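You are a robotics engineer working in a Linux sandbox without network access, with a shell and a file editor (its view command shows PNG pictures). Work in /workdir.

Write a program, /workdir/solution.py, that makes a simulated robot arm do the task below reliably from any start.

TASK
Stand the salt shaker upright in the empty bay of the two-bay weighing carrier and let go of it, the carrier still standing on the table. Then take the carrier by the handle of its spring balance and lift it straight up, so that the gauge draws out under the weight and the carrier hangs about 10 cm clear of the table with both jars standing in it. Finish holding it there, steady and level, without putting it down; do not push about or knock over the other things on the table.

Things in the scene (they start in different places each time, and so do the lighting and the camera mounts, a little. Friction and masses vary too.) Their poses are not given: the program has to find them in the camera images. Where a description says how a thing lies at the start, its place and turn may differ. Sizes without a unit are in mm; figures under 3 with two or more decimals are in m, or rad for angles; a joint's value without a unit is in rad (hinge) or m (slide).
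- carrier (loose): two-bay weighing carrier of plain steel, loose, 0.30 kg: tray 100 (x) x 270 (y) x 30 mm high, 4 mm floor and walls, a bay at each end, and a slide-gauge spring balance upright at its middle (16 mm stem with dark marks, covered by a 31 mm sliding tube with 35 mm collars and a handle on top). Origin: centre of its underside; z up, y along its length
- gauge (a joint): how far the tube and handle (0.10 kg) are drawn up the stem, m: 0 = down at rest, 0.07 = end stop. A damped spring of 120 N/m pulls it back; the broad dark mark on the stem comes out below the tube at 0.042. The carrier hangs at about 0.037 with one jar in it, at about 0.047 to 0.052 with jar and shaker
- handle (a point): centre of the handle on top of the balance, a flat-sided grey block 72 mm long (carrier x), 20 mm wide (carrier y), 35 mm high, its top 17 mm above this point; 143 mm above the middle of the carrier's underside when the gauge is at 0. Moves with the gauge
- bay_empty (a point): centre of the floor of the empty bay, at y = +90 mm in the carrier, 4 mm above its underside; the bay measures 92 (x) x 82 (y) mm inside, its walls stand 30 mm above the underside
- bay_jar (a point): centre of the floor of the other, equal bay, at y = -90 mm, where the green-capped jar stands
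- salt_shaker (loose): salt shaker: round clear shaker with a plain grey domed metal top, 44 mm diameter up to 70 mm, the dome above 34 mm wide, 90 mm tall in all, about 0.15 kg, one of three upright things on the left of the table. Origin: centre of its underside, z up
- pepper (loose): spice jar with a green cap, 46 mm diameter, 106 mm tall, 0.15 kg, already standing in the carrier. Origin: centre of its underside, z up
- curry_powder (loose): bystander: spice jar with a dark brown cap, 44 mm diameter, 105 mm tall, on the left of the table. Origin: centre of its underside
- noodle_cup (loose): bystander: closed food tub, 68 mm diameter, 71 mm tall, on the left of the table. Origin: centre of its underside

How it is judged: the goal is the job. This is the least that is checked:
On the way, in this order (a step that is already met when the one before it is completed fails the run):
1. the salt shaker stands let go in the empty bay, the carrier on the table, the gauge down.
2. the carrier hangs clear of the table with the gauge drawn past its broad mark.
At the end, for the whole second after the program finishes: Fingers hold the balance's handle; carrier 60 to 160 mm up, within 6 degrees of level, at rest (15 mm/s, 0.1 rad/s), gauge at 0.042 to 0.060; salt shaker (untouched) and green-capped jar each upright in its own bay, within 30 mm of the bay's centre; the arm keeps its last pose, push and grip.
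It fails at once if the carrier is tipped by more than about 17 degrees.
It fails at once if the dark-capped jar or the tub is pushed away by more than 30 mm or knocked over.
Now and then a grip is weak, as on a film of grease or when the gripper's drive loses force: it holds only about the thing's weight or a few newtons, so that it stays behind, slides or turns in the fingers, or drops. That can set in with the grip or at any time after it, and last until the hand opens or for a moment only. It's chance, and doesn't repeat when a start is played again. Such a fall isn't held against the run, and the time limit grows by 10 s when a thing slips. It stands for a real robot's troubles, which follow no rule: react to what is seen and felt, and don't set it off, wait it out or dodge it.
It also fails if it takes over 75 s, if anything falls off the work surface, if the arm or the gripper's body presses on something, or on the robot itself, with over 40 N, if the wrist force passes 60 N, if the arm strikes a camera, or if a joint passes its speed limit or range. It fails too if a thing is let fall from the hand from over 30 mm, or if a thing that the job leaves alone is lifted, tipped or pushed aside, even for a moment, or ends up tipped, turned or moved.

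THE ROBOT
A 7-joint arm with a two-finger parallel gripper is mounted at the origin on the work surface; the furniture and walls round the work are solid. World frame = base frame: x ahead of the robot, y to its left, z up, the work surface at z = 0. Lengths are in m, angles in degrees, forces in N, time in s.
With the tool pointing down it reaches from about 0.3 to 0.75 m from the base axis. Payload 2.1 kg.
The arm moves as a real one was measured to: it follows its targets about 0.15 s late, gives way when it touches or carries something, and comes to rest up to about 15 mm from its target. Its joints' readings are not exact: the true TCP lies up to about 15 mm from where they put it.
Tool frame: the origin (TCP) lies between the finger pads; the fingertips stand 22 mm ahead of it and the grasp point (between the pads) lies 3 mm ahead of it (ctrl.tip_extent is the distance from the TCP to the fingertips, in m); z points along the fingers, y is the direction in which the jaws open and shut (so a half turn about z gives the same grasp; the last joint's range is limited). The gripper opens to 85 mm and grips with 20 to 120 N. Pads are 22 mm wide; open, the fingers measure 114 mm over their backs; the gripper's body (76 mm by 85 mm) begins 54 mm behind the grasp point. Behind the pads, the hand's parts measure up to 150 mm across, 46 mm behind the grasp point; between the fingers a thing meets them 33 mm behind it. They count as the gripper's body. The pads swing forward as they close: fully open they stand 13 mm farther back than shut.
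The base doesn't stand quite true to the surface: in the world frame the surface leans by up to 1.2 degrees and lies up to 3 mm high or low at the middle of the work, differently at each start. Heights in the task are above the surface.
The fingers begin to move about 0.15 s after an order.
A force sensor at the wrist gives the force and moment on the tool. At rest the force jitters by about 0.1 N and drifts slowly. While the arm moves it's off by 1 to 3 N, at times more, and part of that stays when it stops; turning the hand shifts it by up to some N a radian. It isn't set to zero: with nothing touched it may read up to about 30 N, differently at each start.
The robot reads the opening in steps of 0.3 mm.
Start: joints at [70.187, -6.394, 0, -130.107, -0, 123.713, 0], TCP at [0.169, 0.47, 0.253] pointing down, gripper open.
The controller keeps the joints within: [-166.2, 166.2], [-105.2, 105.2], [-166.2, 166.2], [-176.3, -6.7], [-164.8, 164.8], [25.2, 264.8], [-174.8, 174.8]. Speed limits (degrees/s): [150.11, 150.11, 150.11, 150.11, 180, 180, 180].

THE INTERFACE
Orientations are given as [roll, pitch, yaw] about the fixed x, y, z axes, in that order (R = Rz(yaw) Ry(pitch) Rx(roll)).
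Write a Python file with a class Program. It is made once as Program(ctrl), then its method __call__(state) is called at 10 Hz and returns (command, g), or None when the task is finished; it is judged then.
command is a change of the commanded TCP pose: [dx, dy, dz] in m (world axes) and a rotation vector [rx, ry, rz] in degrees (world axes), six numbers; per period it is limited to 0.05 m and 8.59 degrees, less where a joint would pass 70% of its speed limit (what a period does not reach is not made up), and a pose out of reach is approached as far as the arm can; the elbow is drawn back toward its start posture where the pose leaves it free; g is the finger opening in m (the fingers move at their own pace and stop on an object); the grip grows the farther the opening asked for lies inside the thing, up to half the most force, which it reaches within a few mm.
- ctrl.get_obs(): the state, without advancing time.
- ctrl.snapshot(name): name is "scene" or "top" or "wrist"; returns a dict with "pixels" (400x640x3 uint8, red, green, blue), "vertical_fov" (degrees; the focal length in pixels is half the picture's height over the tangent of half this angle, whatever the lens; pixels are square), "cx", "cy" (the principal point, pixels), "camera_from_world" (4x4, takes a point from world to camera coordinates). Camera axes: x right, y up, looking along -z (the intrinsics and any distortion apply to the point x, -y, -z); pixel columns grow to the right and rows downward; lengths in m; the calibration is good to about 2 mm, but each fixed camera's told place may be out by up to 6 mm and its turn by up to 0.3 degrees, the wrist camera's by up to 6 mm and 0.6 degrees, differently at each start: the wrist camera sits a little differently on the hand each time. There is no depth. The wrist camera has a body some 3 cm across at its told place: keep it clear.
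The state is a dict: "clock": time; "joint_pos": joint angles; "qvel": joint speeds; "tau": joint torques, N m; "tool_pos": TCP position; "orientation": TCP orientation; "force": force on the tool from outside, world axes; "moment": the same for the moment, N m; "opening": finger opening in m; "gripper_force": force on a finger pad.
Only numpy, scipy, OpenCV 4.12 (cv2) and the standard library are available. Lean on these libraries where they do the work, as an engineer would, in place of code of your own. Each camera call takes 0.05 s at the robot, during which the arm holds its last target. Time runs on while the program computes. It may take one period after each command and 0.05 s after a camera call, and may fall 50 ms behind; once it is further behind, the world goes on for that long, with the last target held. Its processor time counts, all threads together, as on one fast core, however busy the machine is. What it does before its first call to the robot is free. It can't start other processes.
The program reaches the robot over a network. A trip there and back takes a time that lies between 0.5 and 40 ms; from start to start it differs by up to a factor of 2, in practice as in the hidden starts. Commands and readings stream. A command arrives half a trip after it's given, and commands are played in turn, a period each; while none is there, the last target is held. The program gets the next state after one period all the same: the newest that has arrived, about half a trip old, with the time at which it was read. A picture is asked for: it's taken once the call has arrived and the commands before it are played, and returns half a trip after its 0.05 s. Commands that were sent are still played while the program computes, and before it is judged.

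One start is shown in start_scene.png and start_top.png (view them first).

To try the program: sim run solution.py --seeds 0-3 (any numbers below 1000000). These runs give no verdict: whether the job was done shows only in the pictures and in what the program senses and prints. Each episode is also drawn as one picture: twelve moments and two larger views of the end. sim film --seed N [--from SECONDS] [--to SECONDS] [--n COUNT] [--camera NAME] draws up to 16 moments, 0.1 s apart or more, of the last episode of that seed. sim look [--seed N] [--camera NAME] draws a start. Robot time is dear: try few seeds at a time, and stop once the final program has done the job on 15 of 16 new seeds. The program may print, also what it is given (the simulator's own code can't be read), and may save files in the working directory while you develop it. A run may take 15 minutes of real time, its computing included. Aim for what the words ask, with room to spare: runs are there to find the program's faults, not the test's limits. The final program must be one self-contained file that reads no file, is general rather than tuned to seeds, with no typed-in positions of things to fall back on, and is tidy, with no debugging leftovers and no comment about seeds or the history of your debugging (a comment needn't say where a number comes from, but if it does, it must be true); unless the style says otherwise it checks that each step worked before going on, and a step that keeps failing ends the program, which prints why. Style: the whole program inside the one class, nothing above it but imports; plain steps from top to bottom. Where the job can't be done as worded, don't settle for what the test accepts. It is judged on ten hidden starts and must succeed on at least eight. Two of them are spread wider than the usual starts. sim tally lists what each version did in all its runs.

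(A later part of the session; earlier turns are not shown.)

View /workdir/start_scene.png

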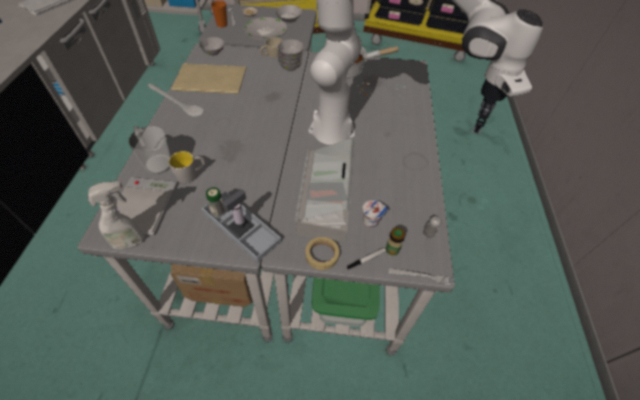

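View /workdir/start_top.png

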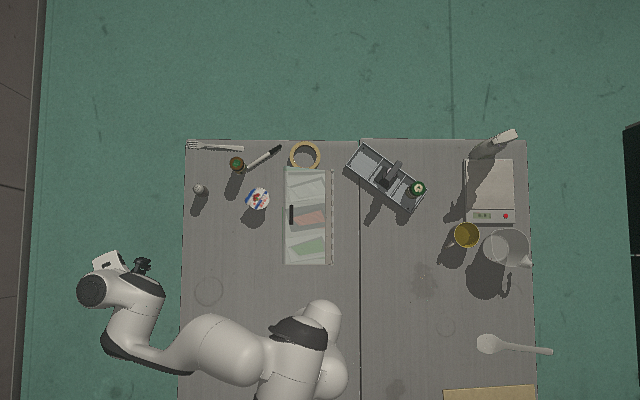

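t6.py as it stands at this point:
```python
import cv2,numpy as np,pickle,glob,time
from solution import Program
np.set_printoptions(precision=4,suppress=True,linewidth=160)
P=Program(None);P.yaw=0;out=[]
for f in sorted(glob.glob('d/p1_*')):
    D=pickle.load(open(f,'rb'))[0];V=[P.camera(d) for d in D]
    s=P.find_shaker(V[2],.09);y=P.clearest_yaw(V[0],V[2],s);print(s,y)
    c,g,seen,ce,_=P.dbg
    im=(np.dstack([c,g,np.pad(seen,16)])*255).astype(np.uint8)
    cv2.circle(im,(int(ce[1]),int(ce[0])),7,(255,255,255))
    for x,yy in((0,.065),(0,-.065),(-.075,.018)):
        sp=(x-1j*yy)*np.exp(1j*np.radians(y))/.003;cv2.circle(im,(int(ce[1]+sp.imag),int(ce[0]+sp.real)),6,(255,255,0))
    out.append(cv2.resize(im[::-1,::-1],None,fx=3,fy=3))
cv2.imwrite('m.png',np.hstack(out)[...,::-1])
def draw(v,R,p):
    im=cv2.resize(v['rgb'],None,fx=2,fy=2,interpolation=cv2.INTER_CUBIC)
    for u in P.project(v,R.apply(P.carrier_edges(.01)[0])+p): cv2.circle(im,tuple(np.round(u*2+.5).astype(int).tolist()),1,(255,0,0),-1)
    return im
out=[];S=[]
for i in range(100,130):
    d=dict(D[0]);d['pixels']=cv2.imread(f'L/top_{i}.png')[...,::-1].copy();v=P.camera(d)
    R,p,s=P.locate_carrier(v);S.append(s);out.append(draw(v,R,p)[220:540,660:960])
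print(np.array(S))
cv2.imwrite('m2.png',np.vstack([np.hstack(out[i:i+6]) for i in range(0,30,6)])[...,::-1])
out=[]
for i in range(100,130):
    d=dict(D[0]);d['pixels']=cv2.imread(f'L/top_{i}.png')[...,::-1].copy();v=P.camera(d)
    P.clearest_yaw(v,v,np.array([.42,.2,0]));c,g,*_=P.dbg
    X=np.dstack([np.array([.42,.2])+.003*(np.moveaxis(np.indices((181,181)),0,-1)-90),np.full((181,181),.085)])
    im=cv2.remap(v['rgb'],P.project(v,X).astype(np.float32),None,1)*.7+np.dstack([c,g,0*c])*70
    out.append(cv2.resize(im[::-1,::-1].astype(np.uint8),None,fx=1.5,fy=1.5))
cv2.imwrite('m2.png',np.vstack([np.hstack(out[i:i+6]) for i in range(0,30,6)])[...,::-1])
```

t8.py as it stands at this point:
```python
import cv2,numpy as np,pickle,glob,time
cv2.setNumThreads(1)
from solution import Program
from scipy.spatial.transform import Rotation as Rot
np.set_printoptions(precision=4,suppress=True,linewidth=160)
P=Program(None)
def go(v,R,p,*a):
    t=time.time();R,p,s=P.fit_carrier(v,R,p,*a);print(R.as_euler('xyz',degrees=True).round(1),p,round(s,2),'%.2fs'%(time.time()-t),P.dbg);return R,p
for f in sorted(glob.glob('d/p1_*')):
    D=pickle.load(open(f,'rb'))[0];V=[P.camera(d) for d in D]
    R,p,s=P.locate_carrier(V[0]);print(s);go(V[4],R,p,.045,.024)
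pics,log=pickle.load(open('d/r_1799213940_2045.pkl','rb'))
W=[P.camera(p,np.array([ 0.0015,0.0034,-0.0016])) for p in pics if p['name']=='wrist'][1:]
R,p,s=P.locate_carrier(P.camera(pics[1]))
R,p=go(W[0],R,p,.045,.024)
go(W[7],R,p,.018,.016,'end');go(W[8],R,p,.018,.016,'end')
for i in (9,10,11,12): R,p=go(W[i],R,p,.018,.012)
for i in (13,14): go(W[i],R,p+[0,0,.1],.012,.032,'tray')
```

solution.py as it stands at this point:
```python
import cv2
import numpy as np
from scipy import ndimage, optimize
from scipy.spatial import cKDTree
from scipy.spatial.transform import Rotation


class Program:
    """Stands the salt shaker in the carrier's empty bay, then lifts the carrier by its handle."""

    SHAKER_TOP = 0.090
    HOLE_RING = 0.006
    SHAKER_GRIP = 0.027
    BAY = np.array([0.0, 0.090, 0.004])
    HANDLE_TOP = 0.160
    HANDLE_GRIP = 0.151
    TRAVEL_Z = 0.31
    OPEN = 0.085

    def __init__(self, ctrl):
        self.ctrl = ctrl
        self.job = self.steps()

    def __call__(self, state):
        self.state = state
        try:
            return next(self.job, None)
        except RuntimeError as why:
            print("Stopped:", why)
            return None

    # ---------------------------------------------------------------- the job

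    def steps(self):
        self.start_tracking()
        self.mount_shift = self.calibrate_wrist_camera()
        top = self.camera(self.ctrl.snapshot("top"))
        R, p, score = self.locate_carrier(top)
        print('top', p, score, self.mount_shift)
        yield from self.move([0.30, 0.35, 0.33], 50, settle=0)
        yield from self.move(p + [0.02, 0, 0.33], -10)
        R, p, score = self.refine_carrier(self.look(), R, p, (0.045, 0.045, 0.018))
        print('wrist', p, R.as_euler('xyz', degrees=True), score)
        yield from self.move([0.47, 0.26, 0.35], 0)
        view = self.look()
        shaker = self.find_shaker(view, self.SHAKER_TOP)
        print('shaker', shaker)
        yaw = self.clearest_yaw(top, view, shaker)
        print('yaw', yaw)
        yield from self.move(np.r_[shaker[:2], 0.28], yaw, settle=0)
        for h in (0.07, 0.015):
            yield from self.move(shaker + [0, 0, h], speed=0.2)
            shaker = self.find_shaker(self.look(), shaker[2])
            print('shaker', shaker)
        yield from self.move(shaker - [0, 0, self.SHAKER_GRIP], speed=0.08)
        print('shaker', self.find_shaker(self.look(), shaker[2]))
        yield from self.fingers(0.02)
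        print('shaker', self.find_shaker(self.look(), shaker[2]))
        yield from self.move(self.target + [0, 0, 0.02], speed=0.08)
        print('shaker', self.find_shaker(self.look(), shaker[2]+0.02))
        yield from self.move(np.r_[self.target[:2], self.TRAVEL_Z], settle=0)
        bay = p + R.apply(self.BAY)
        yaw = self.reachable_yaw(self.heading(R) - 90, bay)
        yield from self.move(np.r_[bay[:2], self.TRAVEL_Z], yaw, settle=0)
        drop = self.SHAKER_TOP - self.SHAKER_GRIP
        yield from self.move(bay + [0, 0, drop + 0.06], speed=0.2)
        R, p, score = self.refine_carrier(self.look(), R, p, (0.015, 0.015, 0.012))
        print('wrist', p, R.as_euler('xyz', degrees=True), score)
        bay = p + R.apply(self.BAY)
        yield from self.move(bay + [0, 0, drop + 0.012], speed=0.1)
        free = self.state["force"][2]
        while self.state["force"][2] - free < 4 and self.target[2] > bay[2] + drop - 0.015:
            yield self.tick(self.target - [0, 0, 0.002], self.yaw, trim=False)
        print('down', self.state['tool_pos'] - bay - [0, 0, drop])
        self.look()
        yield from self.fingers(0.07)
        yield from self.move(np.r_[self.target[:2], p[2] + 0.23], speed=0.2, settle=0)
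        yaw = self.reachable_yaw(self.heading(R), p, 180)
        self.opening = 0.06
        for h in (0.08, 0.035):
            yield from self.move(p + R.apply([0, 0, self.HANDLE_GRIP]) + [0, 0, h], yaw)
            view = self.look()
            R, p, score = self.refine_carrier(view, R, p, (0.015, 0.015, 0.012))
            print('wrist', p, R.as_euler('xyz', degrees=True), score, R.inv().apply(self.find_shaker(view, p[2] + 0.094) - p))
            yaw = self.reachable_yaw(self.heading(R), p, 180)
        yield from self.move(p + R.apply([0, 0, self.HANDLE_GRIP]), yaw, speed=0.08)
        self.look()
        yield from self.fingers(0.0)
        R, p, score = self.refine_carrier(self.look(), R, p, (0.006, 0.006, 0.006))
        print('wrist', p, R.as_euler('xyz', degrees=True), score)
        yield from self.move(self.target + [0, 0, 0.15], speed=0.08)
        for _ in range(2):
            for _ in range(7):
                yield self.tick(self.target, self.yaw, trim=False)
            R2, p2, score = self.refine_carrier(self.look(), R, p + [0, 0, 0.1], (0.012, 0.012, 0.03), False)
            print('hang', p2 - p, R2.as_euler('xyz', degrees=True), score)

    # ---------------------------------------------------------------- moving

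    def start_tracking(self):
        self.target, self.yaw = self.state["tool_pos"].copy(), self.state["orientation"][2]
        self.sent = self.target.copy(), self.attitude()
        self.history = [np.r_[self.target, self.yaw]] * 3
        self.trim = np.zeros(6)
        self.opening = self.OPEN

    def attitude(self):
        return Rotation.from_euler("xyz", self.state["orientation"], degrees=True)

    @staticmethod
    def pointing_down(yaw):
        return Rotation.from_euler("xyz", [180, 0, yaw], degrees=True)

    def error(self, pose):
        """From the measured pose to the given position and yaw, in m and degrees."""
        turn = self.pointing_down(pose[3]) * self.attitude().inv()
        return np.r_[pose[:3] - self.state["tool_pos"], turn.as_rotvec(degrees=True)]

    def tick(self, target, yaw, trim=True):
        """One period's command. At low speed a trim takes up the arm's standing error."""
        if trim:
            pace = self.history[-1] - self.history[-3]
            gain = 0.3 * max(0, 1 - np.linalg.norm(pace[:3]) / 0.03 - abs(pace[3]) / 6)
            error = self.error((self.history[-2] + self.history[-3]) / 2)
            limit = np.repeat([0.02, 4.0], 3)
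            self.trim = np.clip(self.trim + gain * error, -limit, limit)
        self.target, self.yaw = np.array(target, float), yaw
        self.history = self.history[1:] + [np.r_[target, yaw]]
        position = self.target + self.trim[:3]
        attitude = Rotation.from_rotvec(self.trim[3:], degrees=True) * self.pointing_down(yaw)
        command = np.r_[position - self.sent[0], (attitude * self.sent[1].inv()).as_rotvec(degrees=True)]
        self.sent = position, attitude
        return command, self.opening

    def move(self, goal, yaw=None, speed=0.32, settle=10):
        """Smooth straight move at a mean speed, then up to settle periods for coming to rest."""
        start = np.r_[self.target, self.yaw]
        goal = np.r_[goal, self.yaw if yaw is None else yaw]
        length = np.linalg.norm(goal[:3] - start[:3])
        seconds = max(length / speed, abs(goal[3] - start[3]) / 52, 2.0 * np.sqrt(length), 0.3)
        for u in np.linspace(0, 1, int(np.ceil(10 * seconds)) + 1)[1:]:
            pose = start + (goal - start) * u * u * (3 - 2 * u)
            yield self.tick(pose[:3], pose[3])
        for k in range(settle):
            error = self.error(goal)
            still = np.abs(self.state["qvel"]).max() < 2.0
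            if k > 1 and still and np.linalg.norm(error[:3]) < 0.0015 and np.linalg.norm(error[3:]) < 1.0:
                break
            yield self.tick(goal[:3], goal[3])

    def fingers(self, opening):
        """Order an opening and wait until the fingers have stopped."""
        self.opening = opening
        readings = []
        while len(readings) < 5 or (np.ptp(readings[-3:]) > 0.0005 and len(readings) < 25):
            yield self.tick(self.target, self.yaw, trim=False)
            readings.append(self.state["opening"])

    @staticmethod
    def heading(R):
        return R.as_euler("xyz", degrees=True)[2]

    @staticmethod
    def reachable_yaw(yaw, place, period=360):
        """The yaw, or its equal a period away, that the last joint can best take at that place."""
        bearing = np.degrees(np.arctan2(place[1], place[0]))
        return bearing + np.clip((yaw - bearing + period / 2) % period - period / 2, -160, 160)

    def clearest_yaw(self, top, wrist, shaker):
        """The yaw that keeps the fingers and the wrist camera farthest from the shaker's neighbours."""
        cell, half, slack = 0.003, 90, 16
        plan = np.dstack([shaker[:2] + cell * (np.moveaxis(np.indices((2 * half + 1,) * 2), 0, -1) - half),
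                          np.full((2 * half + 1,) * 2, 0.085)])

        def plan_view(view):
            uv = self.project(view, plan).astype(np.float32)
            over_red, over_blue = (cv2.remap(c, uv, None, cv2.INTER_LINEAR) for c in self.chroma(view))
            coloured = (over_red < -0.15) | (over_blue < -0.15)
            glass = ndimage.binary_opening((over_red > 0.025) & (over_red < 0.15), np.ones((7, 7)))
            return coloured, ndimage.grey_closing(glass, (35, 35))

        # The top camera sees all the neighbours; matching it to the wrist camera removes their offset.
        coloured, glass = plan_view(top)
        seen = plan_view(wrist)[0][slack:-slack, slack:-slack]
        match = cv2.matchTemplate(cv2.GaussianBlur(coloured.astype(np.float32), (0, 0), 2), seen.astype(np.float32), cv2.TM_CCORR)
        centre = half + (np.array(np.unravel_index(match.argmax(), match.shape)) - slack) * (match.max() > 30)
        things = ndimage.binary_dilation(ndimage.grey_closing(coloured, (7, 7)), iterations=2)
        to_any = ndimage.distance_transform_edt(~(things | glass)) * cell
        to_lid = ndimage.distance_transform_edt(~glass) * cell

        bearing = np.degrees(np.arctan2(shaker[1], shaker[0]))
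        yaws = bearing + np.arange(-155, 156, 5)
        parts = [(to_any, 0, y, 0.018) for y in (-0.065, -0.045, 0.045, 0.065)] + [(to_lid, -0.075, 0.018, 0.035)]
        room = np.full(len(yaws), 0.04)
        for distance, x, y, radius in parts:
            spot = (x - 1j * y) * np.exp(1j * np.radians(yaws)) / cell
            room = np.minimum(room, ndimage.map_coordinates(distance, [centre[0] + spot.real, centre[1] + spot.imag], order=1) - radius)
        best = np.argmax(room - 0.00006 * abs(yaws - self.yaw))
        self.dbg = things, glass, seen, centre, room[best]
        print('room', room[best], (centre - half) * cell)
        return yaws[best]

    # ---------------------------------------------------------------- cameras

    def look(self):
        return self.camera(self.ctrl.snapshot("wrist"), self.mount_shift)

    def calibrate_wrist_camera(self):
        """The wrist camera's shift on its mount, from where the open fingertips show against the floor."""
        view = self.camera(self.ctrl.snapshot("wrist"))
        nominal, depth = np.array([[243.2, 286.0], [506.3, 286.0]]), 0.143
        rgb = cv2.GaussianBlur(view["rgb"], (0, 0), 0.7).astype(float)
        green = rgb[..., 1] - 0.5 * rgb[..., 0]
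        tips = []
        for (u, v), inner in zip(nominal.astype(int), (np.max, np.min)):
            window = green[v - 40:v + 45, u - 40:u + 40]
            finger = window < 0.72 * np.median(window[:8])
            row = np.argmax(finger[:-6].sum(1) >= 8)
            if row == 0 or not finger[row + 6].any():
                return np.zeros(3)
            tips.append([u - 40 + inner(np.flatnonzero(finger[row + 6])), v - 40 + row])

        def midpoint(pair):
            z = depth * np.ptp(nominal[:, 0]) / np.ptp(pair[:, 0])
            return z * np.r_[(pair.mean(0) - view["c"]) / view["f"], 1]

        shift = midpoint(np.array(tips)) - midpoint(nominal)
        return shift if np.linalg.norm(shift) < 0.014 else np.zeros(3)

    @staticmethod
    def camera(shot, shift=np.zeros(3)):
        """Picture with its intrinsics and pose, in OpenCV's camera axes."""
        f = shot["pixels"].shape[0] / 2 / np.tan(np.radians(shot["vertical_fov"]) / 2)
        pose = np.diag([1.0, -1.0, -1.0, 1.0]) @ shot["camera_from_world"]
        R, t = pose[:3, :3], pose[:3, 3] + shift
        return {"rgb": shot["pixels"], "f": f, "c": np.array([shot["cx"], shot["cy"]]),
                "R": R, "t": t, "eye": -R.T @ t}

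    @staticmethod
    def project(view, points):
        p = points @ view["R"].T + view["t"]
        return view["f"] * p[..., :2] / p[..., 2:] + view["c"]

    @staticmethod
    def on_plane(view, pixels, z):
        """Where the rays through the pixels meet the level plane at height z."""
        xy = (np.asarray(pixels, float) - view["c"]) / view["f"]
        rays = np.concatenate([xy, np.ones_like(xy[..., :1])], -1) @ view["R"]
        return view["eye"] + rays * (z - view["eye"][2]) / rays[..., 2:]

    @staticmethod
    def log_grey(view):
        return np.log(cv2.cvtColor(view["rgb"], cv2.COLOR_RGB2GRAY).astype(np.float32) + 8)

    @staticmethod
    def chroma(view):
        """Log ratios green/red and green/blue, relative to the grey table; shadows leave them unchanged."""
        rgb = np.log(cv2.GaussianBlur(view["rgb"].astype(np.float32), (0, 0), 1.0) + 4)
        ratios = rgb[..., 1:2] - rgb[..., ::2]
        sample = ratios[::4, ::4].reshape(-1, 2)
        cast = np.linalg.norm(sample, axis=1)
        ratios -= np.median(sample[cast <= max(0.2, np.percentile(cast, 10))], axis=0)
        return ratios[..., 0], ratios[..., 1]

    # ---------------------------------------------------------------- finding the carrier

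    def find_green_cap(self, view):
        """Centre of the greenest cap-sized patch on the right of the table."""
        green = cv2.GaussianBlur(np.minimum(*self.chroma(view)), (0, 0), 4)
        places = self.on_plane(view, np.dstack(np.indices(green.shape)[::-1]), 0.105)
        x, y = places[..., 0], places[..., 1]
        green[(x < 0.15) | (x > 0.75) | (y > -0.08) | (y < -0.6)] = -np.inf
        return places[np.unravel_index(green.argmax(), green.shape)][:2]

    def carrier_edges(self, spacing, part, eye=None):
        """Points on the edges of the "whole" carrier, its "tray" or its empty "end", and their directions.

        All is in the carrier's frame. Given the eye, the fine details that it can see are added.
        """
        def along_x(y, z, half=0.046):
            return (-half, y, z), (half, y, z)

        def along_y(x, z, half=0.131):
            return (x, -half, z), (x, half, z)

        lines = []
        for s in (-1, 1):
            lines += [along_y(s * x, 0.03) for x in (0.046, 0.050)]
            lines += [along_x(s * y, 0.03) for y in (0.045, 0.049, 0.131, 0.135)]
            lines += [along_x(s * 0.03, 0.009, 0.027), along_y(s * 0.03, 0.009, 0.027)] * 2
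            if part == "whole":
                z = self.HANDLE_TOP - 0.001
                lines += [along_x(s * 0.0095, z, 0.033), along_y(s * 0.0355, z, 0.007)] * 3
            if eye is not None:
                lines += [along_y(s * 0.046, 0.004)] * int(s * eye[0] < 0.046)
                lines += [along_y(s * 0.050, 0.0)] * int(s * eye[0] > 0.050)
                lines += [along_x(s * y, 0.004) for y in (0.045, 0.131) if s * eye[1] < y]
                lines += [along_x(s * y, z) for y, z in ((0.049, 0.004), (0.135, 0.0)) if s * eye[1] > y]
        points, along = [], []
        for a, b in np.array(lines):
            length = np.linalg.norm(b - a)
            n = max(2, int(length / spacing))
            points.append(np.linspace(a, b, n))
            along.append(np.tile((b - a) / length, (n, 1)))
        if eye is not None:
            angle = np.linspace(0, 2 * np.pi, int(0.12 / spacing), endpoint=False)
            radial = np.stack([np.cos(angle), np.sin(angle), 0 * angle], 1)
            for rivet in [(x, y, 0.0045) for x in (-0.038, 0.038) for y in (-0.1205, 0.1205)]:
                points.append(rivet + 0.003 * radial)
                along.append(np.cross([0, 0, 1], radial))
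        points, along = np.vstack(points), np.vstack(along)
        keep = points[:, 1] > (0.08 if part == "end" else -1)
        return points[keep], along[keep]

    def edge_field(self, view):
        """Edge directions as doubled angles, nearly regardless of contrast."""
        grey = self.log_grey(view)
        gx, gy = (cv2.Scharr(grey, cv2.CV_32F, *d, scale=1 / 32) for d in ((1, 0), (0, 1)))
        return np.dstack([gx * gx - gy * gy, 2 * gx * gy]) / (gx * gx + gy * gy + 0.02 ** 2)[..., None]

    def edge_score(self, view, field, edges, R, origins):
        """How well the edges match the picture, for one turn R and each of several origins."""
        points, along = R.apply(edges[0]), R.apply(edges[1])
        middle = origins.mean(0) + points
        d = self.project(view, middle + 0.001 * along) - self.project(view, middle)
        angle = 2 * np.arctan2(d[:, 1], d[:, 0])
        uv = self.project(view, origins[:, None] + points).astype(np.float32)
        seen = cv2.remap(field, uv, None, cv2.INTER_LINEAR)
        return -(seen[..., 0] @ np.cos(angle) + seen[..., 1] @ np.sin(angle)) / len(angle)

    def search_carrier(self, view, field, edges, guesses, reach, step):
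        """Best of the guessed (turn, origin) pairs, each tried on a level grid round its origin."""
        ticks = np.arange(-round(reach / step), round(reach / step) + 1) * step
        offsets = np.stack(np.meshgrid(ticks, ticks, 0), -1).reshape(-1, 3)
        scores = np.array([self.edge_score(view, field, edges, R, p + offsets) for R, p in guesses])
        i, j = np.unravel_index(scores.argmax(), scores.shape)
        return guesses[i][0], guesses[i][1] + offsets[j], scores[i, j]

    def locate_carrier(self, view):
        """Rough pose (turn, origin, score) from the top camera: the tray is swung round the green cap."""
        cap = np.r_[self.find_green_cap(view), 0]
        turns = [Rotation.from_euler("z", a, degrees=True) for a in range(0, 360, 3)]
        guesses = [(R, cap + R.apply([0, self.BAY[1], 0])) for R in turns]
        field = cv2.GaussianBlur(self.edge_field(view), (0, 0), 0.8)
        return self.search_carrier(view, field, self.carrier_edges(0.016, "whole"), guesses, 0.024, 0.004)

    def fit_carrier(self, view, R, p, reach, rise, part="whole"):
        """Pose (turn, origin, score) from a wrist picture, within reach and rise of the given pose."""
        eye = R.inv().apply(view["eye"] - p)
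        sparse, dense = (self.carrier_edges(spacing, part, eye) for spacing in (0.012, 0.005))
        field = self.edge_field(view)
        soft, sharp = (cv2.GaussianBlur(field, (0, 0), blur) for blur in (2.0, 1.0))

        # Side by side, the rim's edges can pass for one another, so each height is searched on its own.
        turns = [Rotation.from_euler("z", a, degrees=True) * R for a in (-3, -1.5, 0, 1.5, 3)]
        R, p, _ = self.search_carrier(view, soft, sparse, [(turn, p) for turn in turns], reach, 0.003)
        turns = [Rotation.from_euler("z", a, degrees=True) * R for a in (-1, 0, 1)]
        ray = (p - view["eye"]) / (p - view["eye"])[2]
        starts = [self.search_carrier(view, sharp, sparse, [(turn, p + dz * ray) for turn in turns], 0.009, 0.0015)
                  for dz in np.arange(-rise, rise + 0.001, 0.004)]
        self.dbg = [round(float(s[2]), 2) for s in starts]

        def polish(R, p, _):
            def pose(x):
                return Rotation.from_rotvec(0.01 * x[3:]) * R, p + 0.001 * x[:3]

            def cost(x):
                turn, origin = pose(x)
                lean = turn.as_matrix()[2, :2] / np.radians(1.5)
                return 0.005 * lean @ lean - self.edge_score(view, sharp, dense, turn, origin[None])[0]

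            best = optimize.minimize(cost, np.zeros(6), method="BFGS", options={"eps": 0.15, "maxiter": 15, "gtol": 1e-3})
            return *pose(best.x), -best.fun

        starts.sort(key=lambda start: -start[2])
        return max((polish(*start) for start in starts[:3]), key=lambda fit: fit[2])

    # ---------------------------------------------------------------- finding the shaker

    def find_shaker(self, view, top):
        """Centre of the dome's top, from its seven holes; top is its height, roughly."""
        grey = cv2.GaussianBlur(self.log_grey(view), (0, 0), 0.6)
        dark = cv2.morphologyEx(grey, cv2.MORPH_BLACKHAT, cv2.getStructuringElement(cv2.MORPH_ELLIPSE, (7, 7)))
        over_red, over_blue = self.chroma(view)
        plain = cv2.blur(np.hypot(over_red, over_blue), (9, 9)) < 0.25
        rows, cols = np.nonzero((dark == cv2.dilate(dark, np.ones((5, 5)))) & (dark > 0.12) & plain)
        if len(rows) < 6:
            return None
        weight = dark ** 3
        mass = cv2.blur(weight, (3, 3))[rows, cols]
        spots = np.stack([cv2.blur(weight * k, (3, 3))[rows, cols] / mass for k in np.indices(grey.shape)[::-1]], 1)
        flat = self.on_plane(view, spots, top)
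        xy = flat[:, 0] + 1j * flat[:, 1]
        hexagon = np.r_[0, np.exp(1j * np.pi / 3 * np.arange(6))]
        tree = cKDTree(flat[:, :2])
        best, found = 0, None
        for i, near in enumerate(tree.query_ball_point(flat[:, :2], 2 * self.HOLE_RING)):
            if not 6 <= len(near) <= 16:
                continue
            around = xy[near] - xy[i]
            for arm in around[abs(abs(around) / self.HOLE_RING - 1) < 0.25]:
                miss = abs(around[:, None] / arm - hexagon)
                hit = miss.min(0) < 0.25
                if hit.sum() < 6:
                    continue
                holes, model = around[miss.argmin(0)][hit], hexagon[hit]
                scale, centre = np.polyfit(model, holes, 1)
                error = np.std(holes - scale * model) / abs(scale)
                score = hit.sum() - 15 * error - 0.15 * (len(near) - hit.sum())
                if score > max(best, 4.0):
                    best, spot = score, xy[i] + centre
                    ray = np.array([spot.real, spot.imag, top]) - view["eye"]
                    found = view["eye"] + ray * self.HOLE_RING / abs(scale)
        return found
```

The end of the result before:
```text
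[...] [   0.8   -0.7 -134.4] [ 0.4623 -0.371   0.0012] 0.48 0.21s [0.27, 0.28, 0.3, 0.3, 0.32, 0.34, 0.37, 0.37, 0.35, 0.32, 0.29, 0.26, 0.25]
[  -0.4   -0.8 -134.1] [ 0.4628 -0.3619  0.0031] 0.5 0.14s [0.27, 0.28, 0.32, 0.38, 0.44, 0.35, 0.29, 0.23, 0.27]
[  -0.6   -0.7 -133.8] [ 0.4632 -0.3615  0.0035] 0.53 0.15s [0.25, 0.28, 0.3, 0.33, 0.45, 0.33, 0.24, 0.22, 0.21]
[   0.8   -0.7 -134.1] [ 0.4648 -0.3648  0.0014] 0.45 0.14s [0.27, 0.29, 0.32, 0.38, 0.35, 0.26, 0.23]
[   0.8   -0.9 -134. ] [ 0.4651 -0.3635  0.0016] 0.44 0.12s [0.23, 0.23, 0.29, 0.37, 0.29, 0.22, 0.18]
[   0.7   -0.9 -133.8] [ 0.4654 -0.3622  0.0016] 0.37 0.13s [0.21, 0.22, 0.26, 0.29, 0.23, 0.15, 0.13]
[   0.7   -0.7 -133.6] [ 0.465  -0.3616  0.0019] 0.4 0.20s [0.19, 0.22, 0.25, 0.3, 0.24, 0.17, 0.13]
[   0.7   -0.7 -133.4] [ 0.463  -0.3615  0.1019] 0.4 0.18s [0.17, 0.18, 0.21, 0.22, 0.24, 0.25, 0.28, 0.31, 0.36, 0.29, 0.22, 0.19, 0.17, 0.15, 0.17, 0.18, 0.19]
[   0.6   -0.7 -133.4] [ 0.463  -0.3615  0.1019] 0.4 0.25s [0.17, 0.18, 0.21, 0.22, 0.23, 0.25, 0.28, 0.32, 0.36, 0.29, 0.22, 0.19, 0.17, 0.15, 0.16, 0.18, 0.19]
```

```bash
cd /workdir; cat > main.txt <<'E'
import cv2
import numpy as np
from scipy import ndimage, optimize
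from scipy.spatial import cKDTree
from scipy.spatial.transform import Rotation


class Program:
    """Stands the salt shaker in the carrier's empty bay, then lifts the carrier by its handle.

    The steps are generators that yield one command a period. A carrier pose is a turn R and an
    origin p; the shaker's place is that of the middle hole in its dome. Units are m, degrees and N.
    """

    SHAKER_TOP = 0.090                     # height of the holes
    HOLE_RING = 0.006                      # radius of the ring of six holes
    SHAKER_GRIP = 0.027                    # TCP below the holes when gripping
    BAY = np.array([0.0, 0.090, 0.004])    # floor of the empty bay, in the carrier
    HANDLE_TOP = 0.160
    HANDLE_GRIP = 0.150                    # TCP above the carrier's underside when gripping
    GAUGE = 0.050                          # draw of the gauge under the full load
    HANG = 0.100                           # final height of the carrier
    TRAVEL_Z = 0.31                        # TCP height at which the held shaker clears the box's open lid
    LOOK_Z = 0.35                          # TCP height for overviews
    OPEN = 0.085
    TRIES = 4

    def __init__(self, ctrl):
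        self.ctrl = ctrl
        self.job = self.steps()

    def __call__(self, state):
        self.state = state
        try:
            return next(self.job, None)
        except RuntimeError as why:
            print("Stopped:", why)
            return None

    # ---------------------------------------------------------------- the job

    def steps(self):
        self.start_tracking()
        self.mount_shift = self.calibrate_wrist_camera()

        # 1. Find the carrier.
        yield from self.survey_carrier()

        # 2. Find the shaker and stand it in the empty bay.
        places = [(0.43, 0.27), (0.52, 0.30), (0.33, 0.27)]
        for _ in range(self.TRIES):
            shaker, view = yield from self.seek_shaker(places)
            if self.in_bay(shaker):
                yield from self.check_bay()
                break
            if (yield from self.pick_shaker(shaker, view)) and (yield from self.place_shaker()):
                if (yield from self.check_bay()):
                    break
            places = [self.state["tool_pos"][:2], self.p[:2]] + places
        else:
            raise RuntimeError("could not stand the shaker in the bay")

        # 3. Take the handle and lift the carrier.
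        for _ in range(self.TRIES):
            if (yield from self.grip_handle()) and (yield from self.lift_carrier()):
                return
            yield from self.put_carrier_back()
            if not (yield from self.check_bay()):
                raise RuntimeError("the shaker no longer stands in its bay")
        raise RuntimeError("could not keep hold of the handle")

    def survey_carrier(self):
        """Find the carrier roughly with the top camera, then from above with the wrist camera."""
        for _ in range(self.TRIES):
            self.top = self.camera(self.ctrl.snapshot("top"))
            self.R, self.p, score = self.locate_carrier(self.top)
            if score > 0.15:
                break
        else:
            raise RuntimeError("the top camera shows no carrier")
        for yaw in (-15, 15, -45):
            yield from self.move([*self.p[:2], self.LOOK_Z], yaw, bow=0.08, settle=4)
            if self.update_carrier(self.look(), 0.048, 0.024):
                return
        raise RuntimeError("the wrist camera shows no carrier")

    def seek_shaker(self, places):
        """Look down on one place after another until the standing shaker is seen."""
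        self.opening = self.OPEN
        yield from self.rise(self.TRAVEL_Z)
        for height in (self.LOOK_Z, self.LOOK_Z - 0.06):
            for place in places:
                yield from self.move([*place, height], 0, settle=4)
                view = self.look()
                shaker = self.find_shaker(view, self.SHAKER_TOP)
                if shaker is not None and abs(shaker[2] - self.SHAKER_TOP) < 0.04:
                    return shaker, view
        raise RuntimeError("no standing shaker is to be seen")

    def pick_shaker(self, shaker, view):
        """Grip the shaker and raise it to travel height. False if it could not be held."""
        yaw = self.clearest_yaw(view, shaker)
        yield from self.move([*shaker[:2], self.TRAVEL_Z - 0.03], yaw, settle=0)
        for _ in range(self.TRIES):
            for height in (0.07, 0.015):
                yield from self.move(shaker + [0, 0, height], speed=0.2, settle=5)
                shaker = self.find_shaker(self.look(), shaker[2], near=shaker)
                if shaker is None:
                    return False
            grip = shaker - [0, 0, self.SHAKER_GRIP]
            yield from self.move(grip, speed=0.07)
            yield from self.fingers(0.02)
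            self.width = self.state["opening"]
            held = 0.030 < self.width < 0.050
            for height in (grip[2] + 0.02, self.TRAVEL_Z):
                held = (held and (yield from self.move([*grip[:2], height], speed=0.2, settle=2, unless=self.grip_failing))
                        and self.shaker_slide() < 0.005)
            if held:
                return True
            print("The grip on the shaker did not hold.")
            if self.hand_empty() and self.target[2] > grip[2] + 0.06:
                return False
            yield from self.set_shaker_down(grip)
        raise RuntimeError("could not keep hold of the shaker")

    def place_shaker(self):
        """Carry the shaker to the empty bay, set it down and let go. False if it was lost on the way."""
        grip = self.BAY + [0, 0, self.SHAKER_TOP - self.SHAKER_GRIP]
        above = self.on_carrier(grip)
        if not ((yield from self.move([*above[:2], self.TRAVEL_Z], self.bay_yaw(), settle=0, unless=self.hand_empty))
                and (yield from self.move(above + [0, 0, 0.055], speed=0.2, settle=4, unless=self.hand_empty))):
            print("The shaker slipped out of the hand.")
            return False
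        if not any(self.update_carrier(self.look(), 0.018, 0.016, "end") for _ in range(2)):
            print("The bay is not clear to see from close by; going by the overview.")
        yield from self.set_shaker_down(self.on_carrier(grip))
        return True

    def set_shaker_down(self, grip):
        """Lower the shaker until it is felt to stand, near the TCP position grip, and let go."""
        if not self.hand_empty():
            grip = grip + [0, 0, self.shaker_slide()]
            if (yield from self.move(grip + [0, 0, 0.009], speed=0.15, settle=4, unless=self.hand_empty)):
                free = self.state["force"][2]
                while self.state["force"][2] < free + 2.5 and self.target[2] > grip[2] - 0.012 and not self.hand_empty():
                    yield self.tick(self.target - [0, 0, 0.0017], self.yaw, trim=False)
                self.target[2] += 0.003
        yield from self.fingers(0.075)

    def check_bay(self):
        """Go over the handle, ready to grip it, and tell whether the shaker stands in its bay."""
        yield from self.rise(self.p[2] + self.HANDLE_TOP + 0.065)
        self.opening = 0.06
        for height in (0.075, 0.11):
            yield from self.move(self.on_carrier([0, 0, self.HANDLE_GRIP + height]), self.handle_yaw(), settle=4)
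            view = self.look()
            if self.update_carrier(view, 0.036, 0.012) and self.shaker_stands(view, self.R, self.p):
                return True
        return False

    def grip_handle(self):
        """Aim from close by, with the hand square to the carrier, and close on the handle."""
        self.lean = self.R * Rotation.from_euler("z", -self.heading(self.R), degrees=True)
        yield from self.move(self.on_carrier([0, 0, self.HANDLE_GRIP + 0.035]), self.handle_yaw(), settle=5)
        if not self.update_carrier(self.look(), 0.009, 0.008):
            return False
        yield from self.move(self.on_carrier([0, 0, self.HANDLE_GRIP]), self.handle_yaw(), speed=0.07)
        yield from self.fingers(0.0)
        self.width = self.state["opening"]
        return 0.016 < self.width < 0.025

    def lift_carrier(self):
        """Lift the carrier just clear, then to full height, checking how it hangs. False if it slips."""
        start, hand_z, unloaded = self.target.copy(), self.state["tool_pos"][2], self.state["force"][2]
        for clear, checks in ((0.015, 1), (self.HANG, 2)):
            if not (yield from self.move(start + [0, 0, self.GAUGE + clear], speed=0.07, settle=5, unless=self.grip_failing)):
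                print("The grip on the handle gave way.")
                return False
            sags = []
            for _ in range(checks):
                yield from self.hold(4 if checks > 1 else 1)
                view, raised = self.look(), self.state["tool_pos"][2] - hand_z
                R, p, score = self.fit_carrier(view, self.R, self.p + [0, 0, raised - self.GAUGE], 0.009, 0.02, "tray")
                sags.append(raised - (p[2] - self.p[2]))
                tilt = np.degrees(np.arccos(min(1, R.as_matrix()[:, 2] @ self.R.as_matrix()[:, 2])))
                weight = unloaded - self.state["force"][2]
                print("hang", sags[-1], tilt, weight, score)#DEV
                if self.grip_failing() or score < 0.22 or tilt > 4 or sags[-1] > self.GAUGE + 0.011 or np.ptp(sags) > 0.003:
                    print("The carrier does not hang firmly in the hand.")
                    return False
        if not (self.shaker_stands(view, R, p) and self.jar_stands(view, R, p)):
            raise RuntimeError("the carrier hangs, but the two jars are not both seen standing in it")
        print(f"Holding the carrier {p[2] - self.p[2]:.3f} m up, {tilt:.1f} degrees off level; it weighs {weight:.1f} N.")
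        return True

    def put_carrier_back(self):
        """Lower whatever is still held until the gauge is down, and let go."""
        rest = self.on_carrier([0, 0, self.HANDLE_GRIP + 0.025])
        if not self.hand_empty() and self.target[2] > rest[2]:
            yield from self.move([*self.target[:2], rest[2]], speed=0.15, settle=2, unless=self.hand_empty)
            free = self.state["force"][2]
            while self.state["force"][2] < free + 6 and self.target[2] > rest[2] - 0.025 and not self.hand_empty():
                yield self.tick(self.target - [0, 0, 0.003], self.yaw, trim=False)
        yield from self.fingers(0.06)

    # ---------------------------------------------------------------- checks

    def hand_empty(self):
        return self.state["opening"] < self.width - 0.010

    def grip_failing(self):
        return self.state["opening"] < self.width - 0.003 or self.state["gripper_force"] < 15

    def shaker_slide(self):
        """How far the shaker has slid down the fingers. Firmly held, its holes may be just out of view."""
        held = self.state["tool_pos"] + [0, 0, self.SHAKER_GRIP]
        view = self.look()
        shaker = self.find_shaker(view, held[2] - 0.008, near=held)
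        if shaker is None:
            return 0.0
        slide = self.SHAKER_GRIP - (shaker[2] - view["tool_pos"][2])
        print("slide", slide)#DEV
        return max(0.0, slide)

    def in_bay(self, shaker, R=None, p=None):
        R, p = (self.R, self.p) if R is None else (R, p)
        offset = R.inv().apply(shaker - p) - self.BAY - [0, 0, self.SHAKER_TOP]
        print("in bay", offset)#DEV
        return np.all(np.abs(offset) < [0.032, 0.028, 0.02])

    def shaker_stands(self, view, R, p):
        expected = p + R.apply(self.BAY + [0, 0, self.SHAKER_TOP])
        shaker = self.find_shaker(view, expected[2], near=expected)
        return shaker is not None and self.in_bay(shaker, R, p)

    def jar_stands(self, view, R, p):
        expected = p + R.apply([0, -self.BAY[1], 0.105])
        return np.linalg.norm(self.find_green_cap(view, expected[2]) - expected[:2]) < 0.035

    def update_carrier(self, view, reach, rise, part="whole"):
        """Fit the carrier in a wrist picture, and take over the pose if the fit is good."""
        R, p, score = self.fit_carrier(view, self.R, self.p, reach, rise, part)
        print("carrier", part, p, R.as_euler("xyz", degrees=True).round(1), round(score, 2))#DEV
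        if score > 0.25:
            self.R, self.p = R, p
        return score > 0.25

    # ---------------------------------------------------------------- where the hand goes

    def on_carrier(self, point):
        return self.p + self.R.apply(point)

    @staticmethod
    def heading(R):
        return R.as_euler("xyz", degrees=True)[2]

    @staticmethod
    def bearing(place):
        return np.degrees(np.arctan2(place[1], place[0]))

    def reachable_yaw(self, yaw, place, period):
        """The yaw, give or take whole periods, that the last joint can best take at that place."""
        bearing = self.bearing(place)
        return bearing + np.clip((yaw - bearing + period / 2) % period - period / 2, -160, 160)

    def bay_yaw(self):
        """Jaws across the carrier, the wrist camera on the side away from the balance."""
        return self.reachable_yaw(self.heading(self.R) - 90, self.on_carrier(self.BAY), 360)

    def handle_yaw(self):
        """Jaws on the handle's flat sides; once the hand is nearly there, it is not turned round."""
        turn = (self.heading(self.R) - self.yaw + 90) % 180 - 90
        if abs(turn) < 15 and abs(self.yaw - self.bearing(self.p)) < 140:
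            return self.yaw + turn
        return self.reachable_yaw(self.heading(self.R), self.p, 180)

    def clearest_yaw(self, wrist, shaker):
        """The yaw that keeps the fingers and the wrist camera clear of the shaker's neighbours."""
        cell, half, slack = 0.003, 90, 16
        xy = shaker[:2] + cell * (np.dstack(np.indices((2 * half + 1,) * 2)) - half)
        plan = np.dstack([xy, np.full(xy.shape[:2], 0.085)])

        def plan_view(view):
            """Masks of the coloured things and of the box's faintly green glass lid."""
            uv = self.project(view, plan).astype(np.float32)
            over_red, over_blue = (cv2.remap(c, uv, None, cv2.INTER_LINEAR) for c in self.chroma(view))
            tint = over_red - np.median(over_red[abs(over_red) < 0.12])
            glass = ndimage.binary_opening((tint > 0.015) & (tint < 0.15), np.ones((7, 7)))
            return (over_red < -0.15) | (over_blue < -0.15), ndimage.grey_closing(glass, (41, 5))

        # The top camera sees all the neighbours; matching it to the wrist camera removes their offset.
        coloured, glass = plan_view(self.top)
        seen = plan_view(wrist)[0][slack:-slack, slack:-slack].astype(np.float32)
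        match = cv2.matchTemplate(cv2.GaussianBlur(coloured.astype(np.float32), (0, 0), 2), seen, cv2.TM_CCORR)
        centre = half + (np.array(np.unravel_index(match.argmax(), match.shape)) - slack) * (match.max() > 30)
        balance = np.linalg.norm(xy - (centre - half) * cell - self.p[:2], axis=2) < 0.036
        things = ndimage.binary_dilation(ndimage.grey_closing(coloured, (7, 7)), iterations=2)
        to_tall = ndimage.distance_transform_edt(~(glass | balance)) * cell
        to_any = np.minimum(to_tall, ndimage.distance_transform_edt(~things) * cell)

        yaws = self.bearing(shaker) + np.arange(-155, 156, 5)
        fingers = [(to_any, 0, y, 0.018) for y in (-0.065, -0.045, 0.045, 0.065)]
        room = np.full(len(yaws), 0.04)
        for distance, x, y, radius in fingers + [(to_tall, -0.075, 0.018, 0.035)]:
            spot = (x - 1j * y) * np.exp(1j * np.radians(yaws)) / cell
            gap = ndimage.map_coordinates(distance, [centre[0] + spot.real, centre[1] + spot.imag], order=1)
            room = np.minimum(room, gap - radius)
        best = np.argmax(room - 0.00004 * (abs(yaws - self.yaw) + 1.2 * abs(yaws - self.bay_yaw())))
        self.dbg = things, glass, seen, centre#DEV
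        print("yaw", yaws[best], "room", room[best], (centre - half) * cell)#DEV
        return yaws[best]

    # ---------------------------------------------------------------- moving

    def start_tracking(self):
        self.target, self.yaw = self.state["tool_pos"].copy(), self.state["orientation"][2]
        self.lean = Rotation.identity()
        self.sent = self.target.copy(), self.attitude()
        self.history = [np.r_[self.target, self.yaw]] * 3
        self.trim = np.zeros(6)
        self.opening = self.OPEN
        self.usual_force = self.state["force"].copy()

    def attitude(self):
        return Rotation.from_euler("xyz", self.state["orientation"], degrees=True)

    def pointing_down(self, yaw):
        return self.lean * Rotation.from_euler("xyz", [180, 0, yaw], degrees=True)

    def error(self, pose):
        """From the measured pose to the given position and yaw: a shift and a rotation vector."""
        turn = self.pointing_down(pose[3]) * self.attitude().inv()
        return np.r_[pose[:3] - self.state["tool_pos"], turn.as_rotvec(degrees=True)]

    def tick(self, target, yaw, trim=True):
        """One period's command toward the target, with a trim that takes up the arm's standing error."""
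        if trim:
            pace = self.history[-1] - self.history[-3]
            error = self.error((self.history[-2] + self.history[-3]) / 2)
            slow = max(0, 1 - np.linalg.norm(pace[:3]) / 0.02 - abs(pace[3]) / 6)
            vertical = np.linalg.norm(pace[:2]) < 0.006 and abs(pace[3]) < 2
            # Tilt is trimmed only under way: at rest the wrist sticks, and trimming it shifts the TCP.
            tilt = 0.15 * (vertical and abs(pace[2]) > 0.003)
            level = 0.3 * max(slow, vertical)
            gain = np.array([level, level, 0.3 * slow, tilt, tilt, 0.3 * slow])
            limit = np.array([0.04, 0.04, 0.04, 4, 4, 10])
            self.trim = np.clip(self.trim + gain * error, -limit, limit)
        self.target, self.yaw = np.array(target, float), yaw
        self.history = self.history[1:] + [np.r_[target, yaw]]
        self.usual_force += 0.1 * (self.state["force"] - self.usual_force)
        position = self.target + self.trim[:3]
        attitude = Rotation.from_rotvec(self.trim[3:], degrees=True) * self.pointing_down(yaw)
        command = np.r_[position - self.sent[0], (attitude * self.sent[1].inv()).as_rotvec(degrees=True)]
        self.sent = position, attitude
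        return command, self.opening

    def move(self, goal, yaw=None, speed=0.32, bow=0.0, settle=10, unless=None):
        """Move smoothly at a mean speed, then take up to settle periods to come to rest.

        The path is straight, or bowed away from the base. False if unless() cut the move short.
        """
        start = np.r_[self.target, self.yaw]
        goal = np.r_[goal, self.yaw if yaw is None else yaw]
        length = np.linalg.norm(goal[:3] - start[:3])

        def path(periods):
            u = np.linspace(0, 1, periods + 1)[:, None]
            u = u * u * (3 - 2 * u)
            return start + u * (goal - start) + 4 * u * (1 - u) * [bow * length, 0, 0, 0]

        # The hand's turn and the first and last joints' turns each have a limit per period.
        draft = path(20)
        bearings = self.bearing(draft.T)
        turning = max(20 * np.abs(np.diff(angle)).max() / limit
                      for angle, limit in ((draft[:, 3], 8.0), (bearings, 9.0), (draft[:, 3] - bearings, 11.0)))
        periods = int(np.ceil(max(10 * length / speed, turning, 20 * np.sqrt(length), 3)))

        for k, pose in enumerate([*path(periods)[1:], *[goal] * settle]):
            if k > periods + 1 and np.linalg.norm(self.error(goal)[:3]) < 0.0015 and np.abs(self.state["qvel"]).max() < 2:
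                break
            yield self.tick(pose[:3], pose[3])
            if np.linalg.norm(self.state["force"] - self.usual_force) > 18:
                yield self.tick(self.state["tool_pos"] + [0, 0, 0.01], self.yaw, trim=False)
                raise RuntimeError("the hand ran into something")
            if unless and unless():
                return False
        return True

    def rise(self, height):
        if self.target[2] < height:
            yield from self.move([*self.target[:2], height], settle=0)

    def hold(self, periods):
        for _ in range(periods):
            yield self.tick(self.target, self.yaw, trim=False)

    def fingers(self, opening):
        """Order an opening and wait until the fingers have stopped."""
        self.opening = opening
        readings = []
        while len(readings) < 5 or (np.ptp(readings[-2:]) > 0.0005 and len(readings) < 25):
            yield from self.hold(1)
            readings.append(self.state["opening"])

    # ---------------------------------------------------------------- cameras

    def look(self):
        view = self.camera(self.ctrl.snapshot("wrist"), self.mount_shift)
        view["tool_pos"] = view["eye"] + (self.tool_in_camera + self.mount_shift) @ view["R"]
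        return view

E
python3 - <<'E'
s=open('solution.py').read()
s=open('main.txt').read()+s[s.index('    def calibrate_wrist_camera'):]
s=s.replace('''        nominal, depth = np''','''        self.tool_in_camera = view["R"] @ self.state["tool_pos"] + view["t"]
        nominal, depth = np''')
a=s.index('    def find_green_cap');b=s.index('    def carrier_edges')
s=s[:a]+'''    def find_green_cap(self, view, z=0.105):
        """Centre of the greenest cap-sized patch at height z on the right of the table."""
        green = cv2.GaussianBlur(np.minimum(*self.chroma(view)), (0, 0), 0.012 * view["f"] / (view["eye"][2] - z))
        places = self.on_plane(view, np.dstack(np.indices(green.shape)[::-1]), z)[..., :2]
        x, y = places[..., 0], places[..., 1]
        green[(x < 0.15) | (x > 0.75) | (y > -0.08) | (y < -0.6)] = -np.inf
        return places[np.unravel_index(green.argmax(), green.shape)]

'''+s[b:]
s=s.replace("        self.dbg = [round(float(s[2]), 2) for s in starts]\n","")
a=s.index('    def find_shaker')
s=s[:a]+'''    def find_shaker(self, view, top, near=None):
        """The middle one of the dome's seven holes, or None. Top is its rough height, near its rough place."""
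        grey = cv2.GaussianBlur(self.log_grey(view), (0, 0), 0.6)
        size = 2 * round(0.25 * self.HOLE_RING * view["f"] / (view["eye"][2] - top)) + 3
        dark = cv2.morphologyEx(grey, cv2.MORPH_BLACKHAT, cv2.getStructuringElement(cv2.MORPH_ELLIPSE, (size + 2,) * 2))
        plain = cv2.blur(np.hypot(*self.chroma(view)), (9, 9)) < 0.25
        rows, cols = np.nonzero((dark == cv2.dilate(dark, np.ones((size - 2,) * 2))) & (dark > 0.12) & plain)
        if len(rows) < 5:
            return None
        weight, window = dark ** 3, (size - 2,) * 2
        sums = [cv2.blur(weight * k, window)[rows, cols] for k in (*np.indices(grey.shape)[::-1], 1)]
        spots = self.on_plane(view, np.stack(sums[:2], 1) / sums[2][:, None], top)[:, :2]

        # Each spot is tried as the middle of a hexagon, whose size then gives the distance.
        xy = spots @ [1, 1j]
        hexagon = np.r_[0, np.exp(1j * np.pi / 3 * np.arange(6))]
        needed = 6 if near is None else 5
        best, found = needed - 1.5, None
        for middle, group in zip(xy, cKDTree(spots).query_ball_point(spots, 2 * self.HOLE_RING)):
            if not needed <= len(group) <= 18 or (near is not None and abs(middle - near[:2] @ [1, 1j]) > 0.045):
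                continue
            around = xy[group] - middle
            for arm in around[abs(abs(around) / self.HOLE_RING - 1) < 0.3]:
                miss = abs(around[:, None] / arm - hexagon)
                hit = miss.min(0) < 0.25
                if hit.sum() < needed:
                    continue
                holes, model = around[miss.argmin(0)][hit], hexagon[hit]
                scale, centre = np.polyfit(model, holes, 1)
                score = hit.sum() - 15 * np.std(holes / scale - model) - 0.1 * (len(group) - hit.sum())
                if score > best:
                    ray = np.array([(middle + centre).real, (middle + centre).imag, top]) - view["eye"]
                    best, found = score, view["eye"] + ray * self.HOLE_RING / abs(scale)
        print("shaker", found, round(best, 1))#DEV
        return found
'''
open('src.py','w').write(s)
E
cat > build.sh <<'E'
grep -v '#DEV$' src.py > solution.py; cat src.py wrap.txt > dev.py
E
sh build.sh
sed -i 's/from solution/from src/' t6.py
python3 - <<'E'
s=open('/workdir/t6.py').read()
s=s[:s.index('for f in sorted')]+'''
from scipy.spatial.transform import Rotation as Rot
P.R=Rot.identity();P.p=np.array([.45,-.3,0])
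for f in sorted(glob.glob('d/p1_*')):
    D=pickle.load(open(f,'rb'))[0];V=[P.camera(d) for d in D];P.top=V[0]
    P.find_shaker(V[3],.09);P.find_shaker(V[4],.09)
    s=P.find_shaker(V[2],.09);y=P.clearest_yaw(V[2],s)
pics,log=pickle.load(open('d/r_1799213940_2045.pkl','rb'))
W=[P.camera(p,np.array([ 0.0015,0.0034,-0.0016])) for p in pics if p['name']=='wrist'][1:]
for i,z in ((1,.09),(2,.1),(3,.1),(4,.09),(5,.09),(6,.11),(9,.094),(14,.2)):
    t=time.time();P.find_shaker(W[i],z,near=None if i in(1,9,14) else np.array([.422,.313,0]));print(time.time()-t)
t=time.time();print(P.find_green_cap(W[14],.207),time.time()-t)
P.HOLE_RING=.006
import io,contextlib
'''+s[s.rindex('out=[]'):].replace("P.clearest_yaw(v,v,np.array([.42,.2,0]))","P.top=v;P.clearest_yaw(v,np.array([.42,.2,0]))")
open('/workdir/t6.py','w').write(s)
E
python3 t6.py | head -32
```

View /workdir/m2.png

```text
shaker [0.4275 0.3087 0.0998] 6.9
shaker None 4.5
shaker [0.43   0.3048 0.1011] 6.7
yaw 15.332007629871818 room 0.035937425971423256 [-0.009  0.015]
shaker [0.486  0.1483 0.0992] 6.6
shaker None 4.5
shaker [0.4879 0.1447 0.1011] 6.6
yaw -88.47770549509868 room 0.03978287965333917 [-0.018  0.021]
shaker [0.4386 0.139  0.0923] 6.4
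shaker None 4.5
shaker [0.4398 0.1375 0.0939] 6.6
yaw -72.64265504121889 room 0.016466293038633114 [-0.015  0.009]
shaker [0.4275 0.3018 0.0965] 6.8
0.01781153678894043
shaker [0.4236 0.311  0.0984] 6.6
0.015735626220703125
shaker [0.4223 0.313  0.0987] 6.5
0.017400741577148438
shaker [0.4204 0.3136 0.0998] 4.3
0.018457651138305664
shaker [0.4198 0.3111 0.1   ] 4.2
0.019515514373779297
shaker [0.4167 0.3091 0.1204] 4.3
0.019014358520507812
shaker [ 0.5329 -0.4254  0.0958] 6.6
0.01772165298461914
shaker [ 0.5324 -0.4217  0.1955] 6.5
0.01661539077758789
[ 0.4013 -0.3153] 0.032341957092285156
yaw -69.53665493812838 room 0.008109184263058254 [0. 0.]
yaw -74.53665493812838 room 0.0006947744852637307 [0. 0.]
yaw -44.53665493812838 room 0.008486824088773909 [0. 0.]
```

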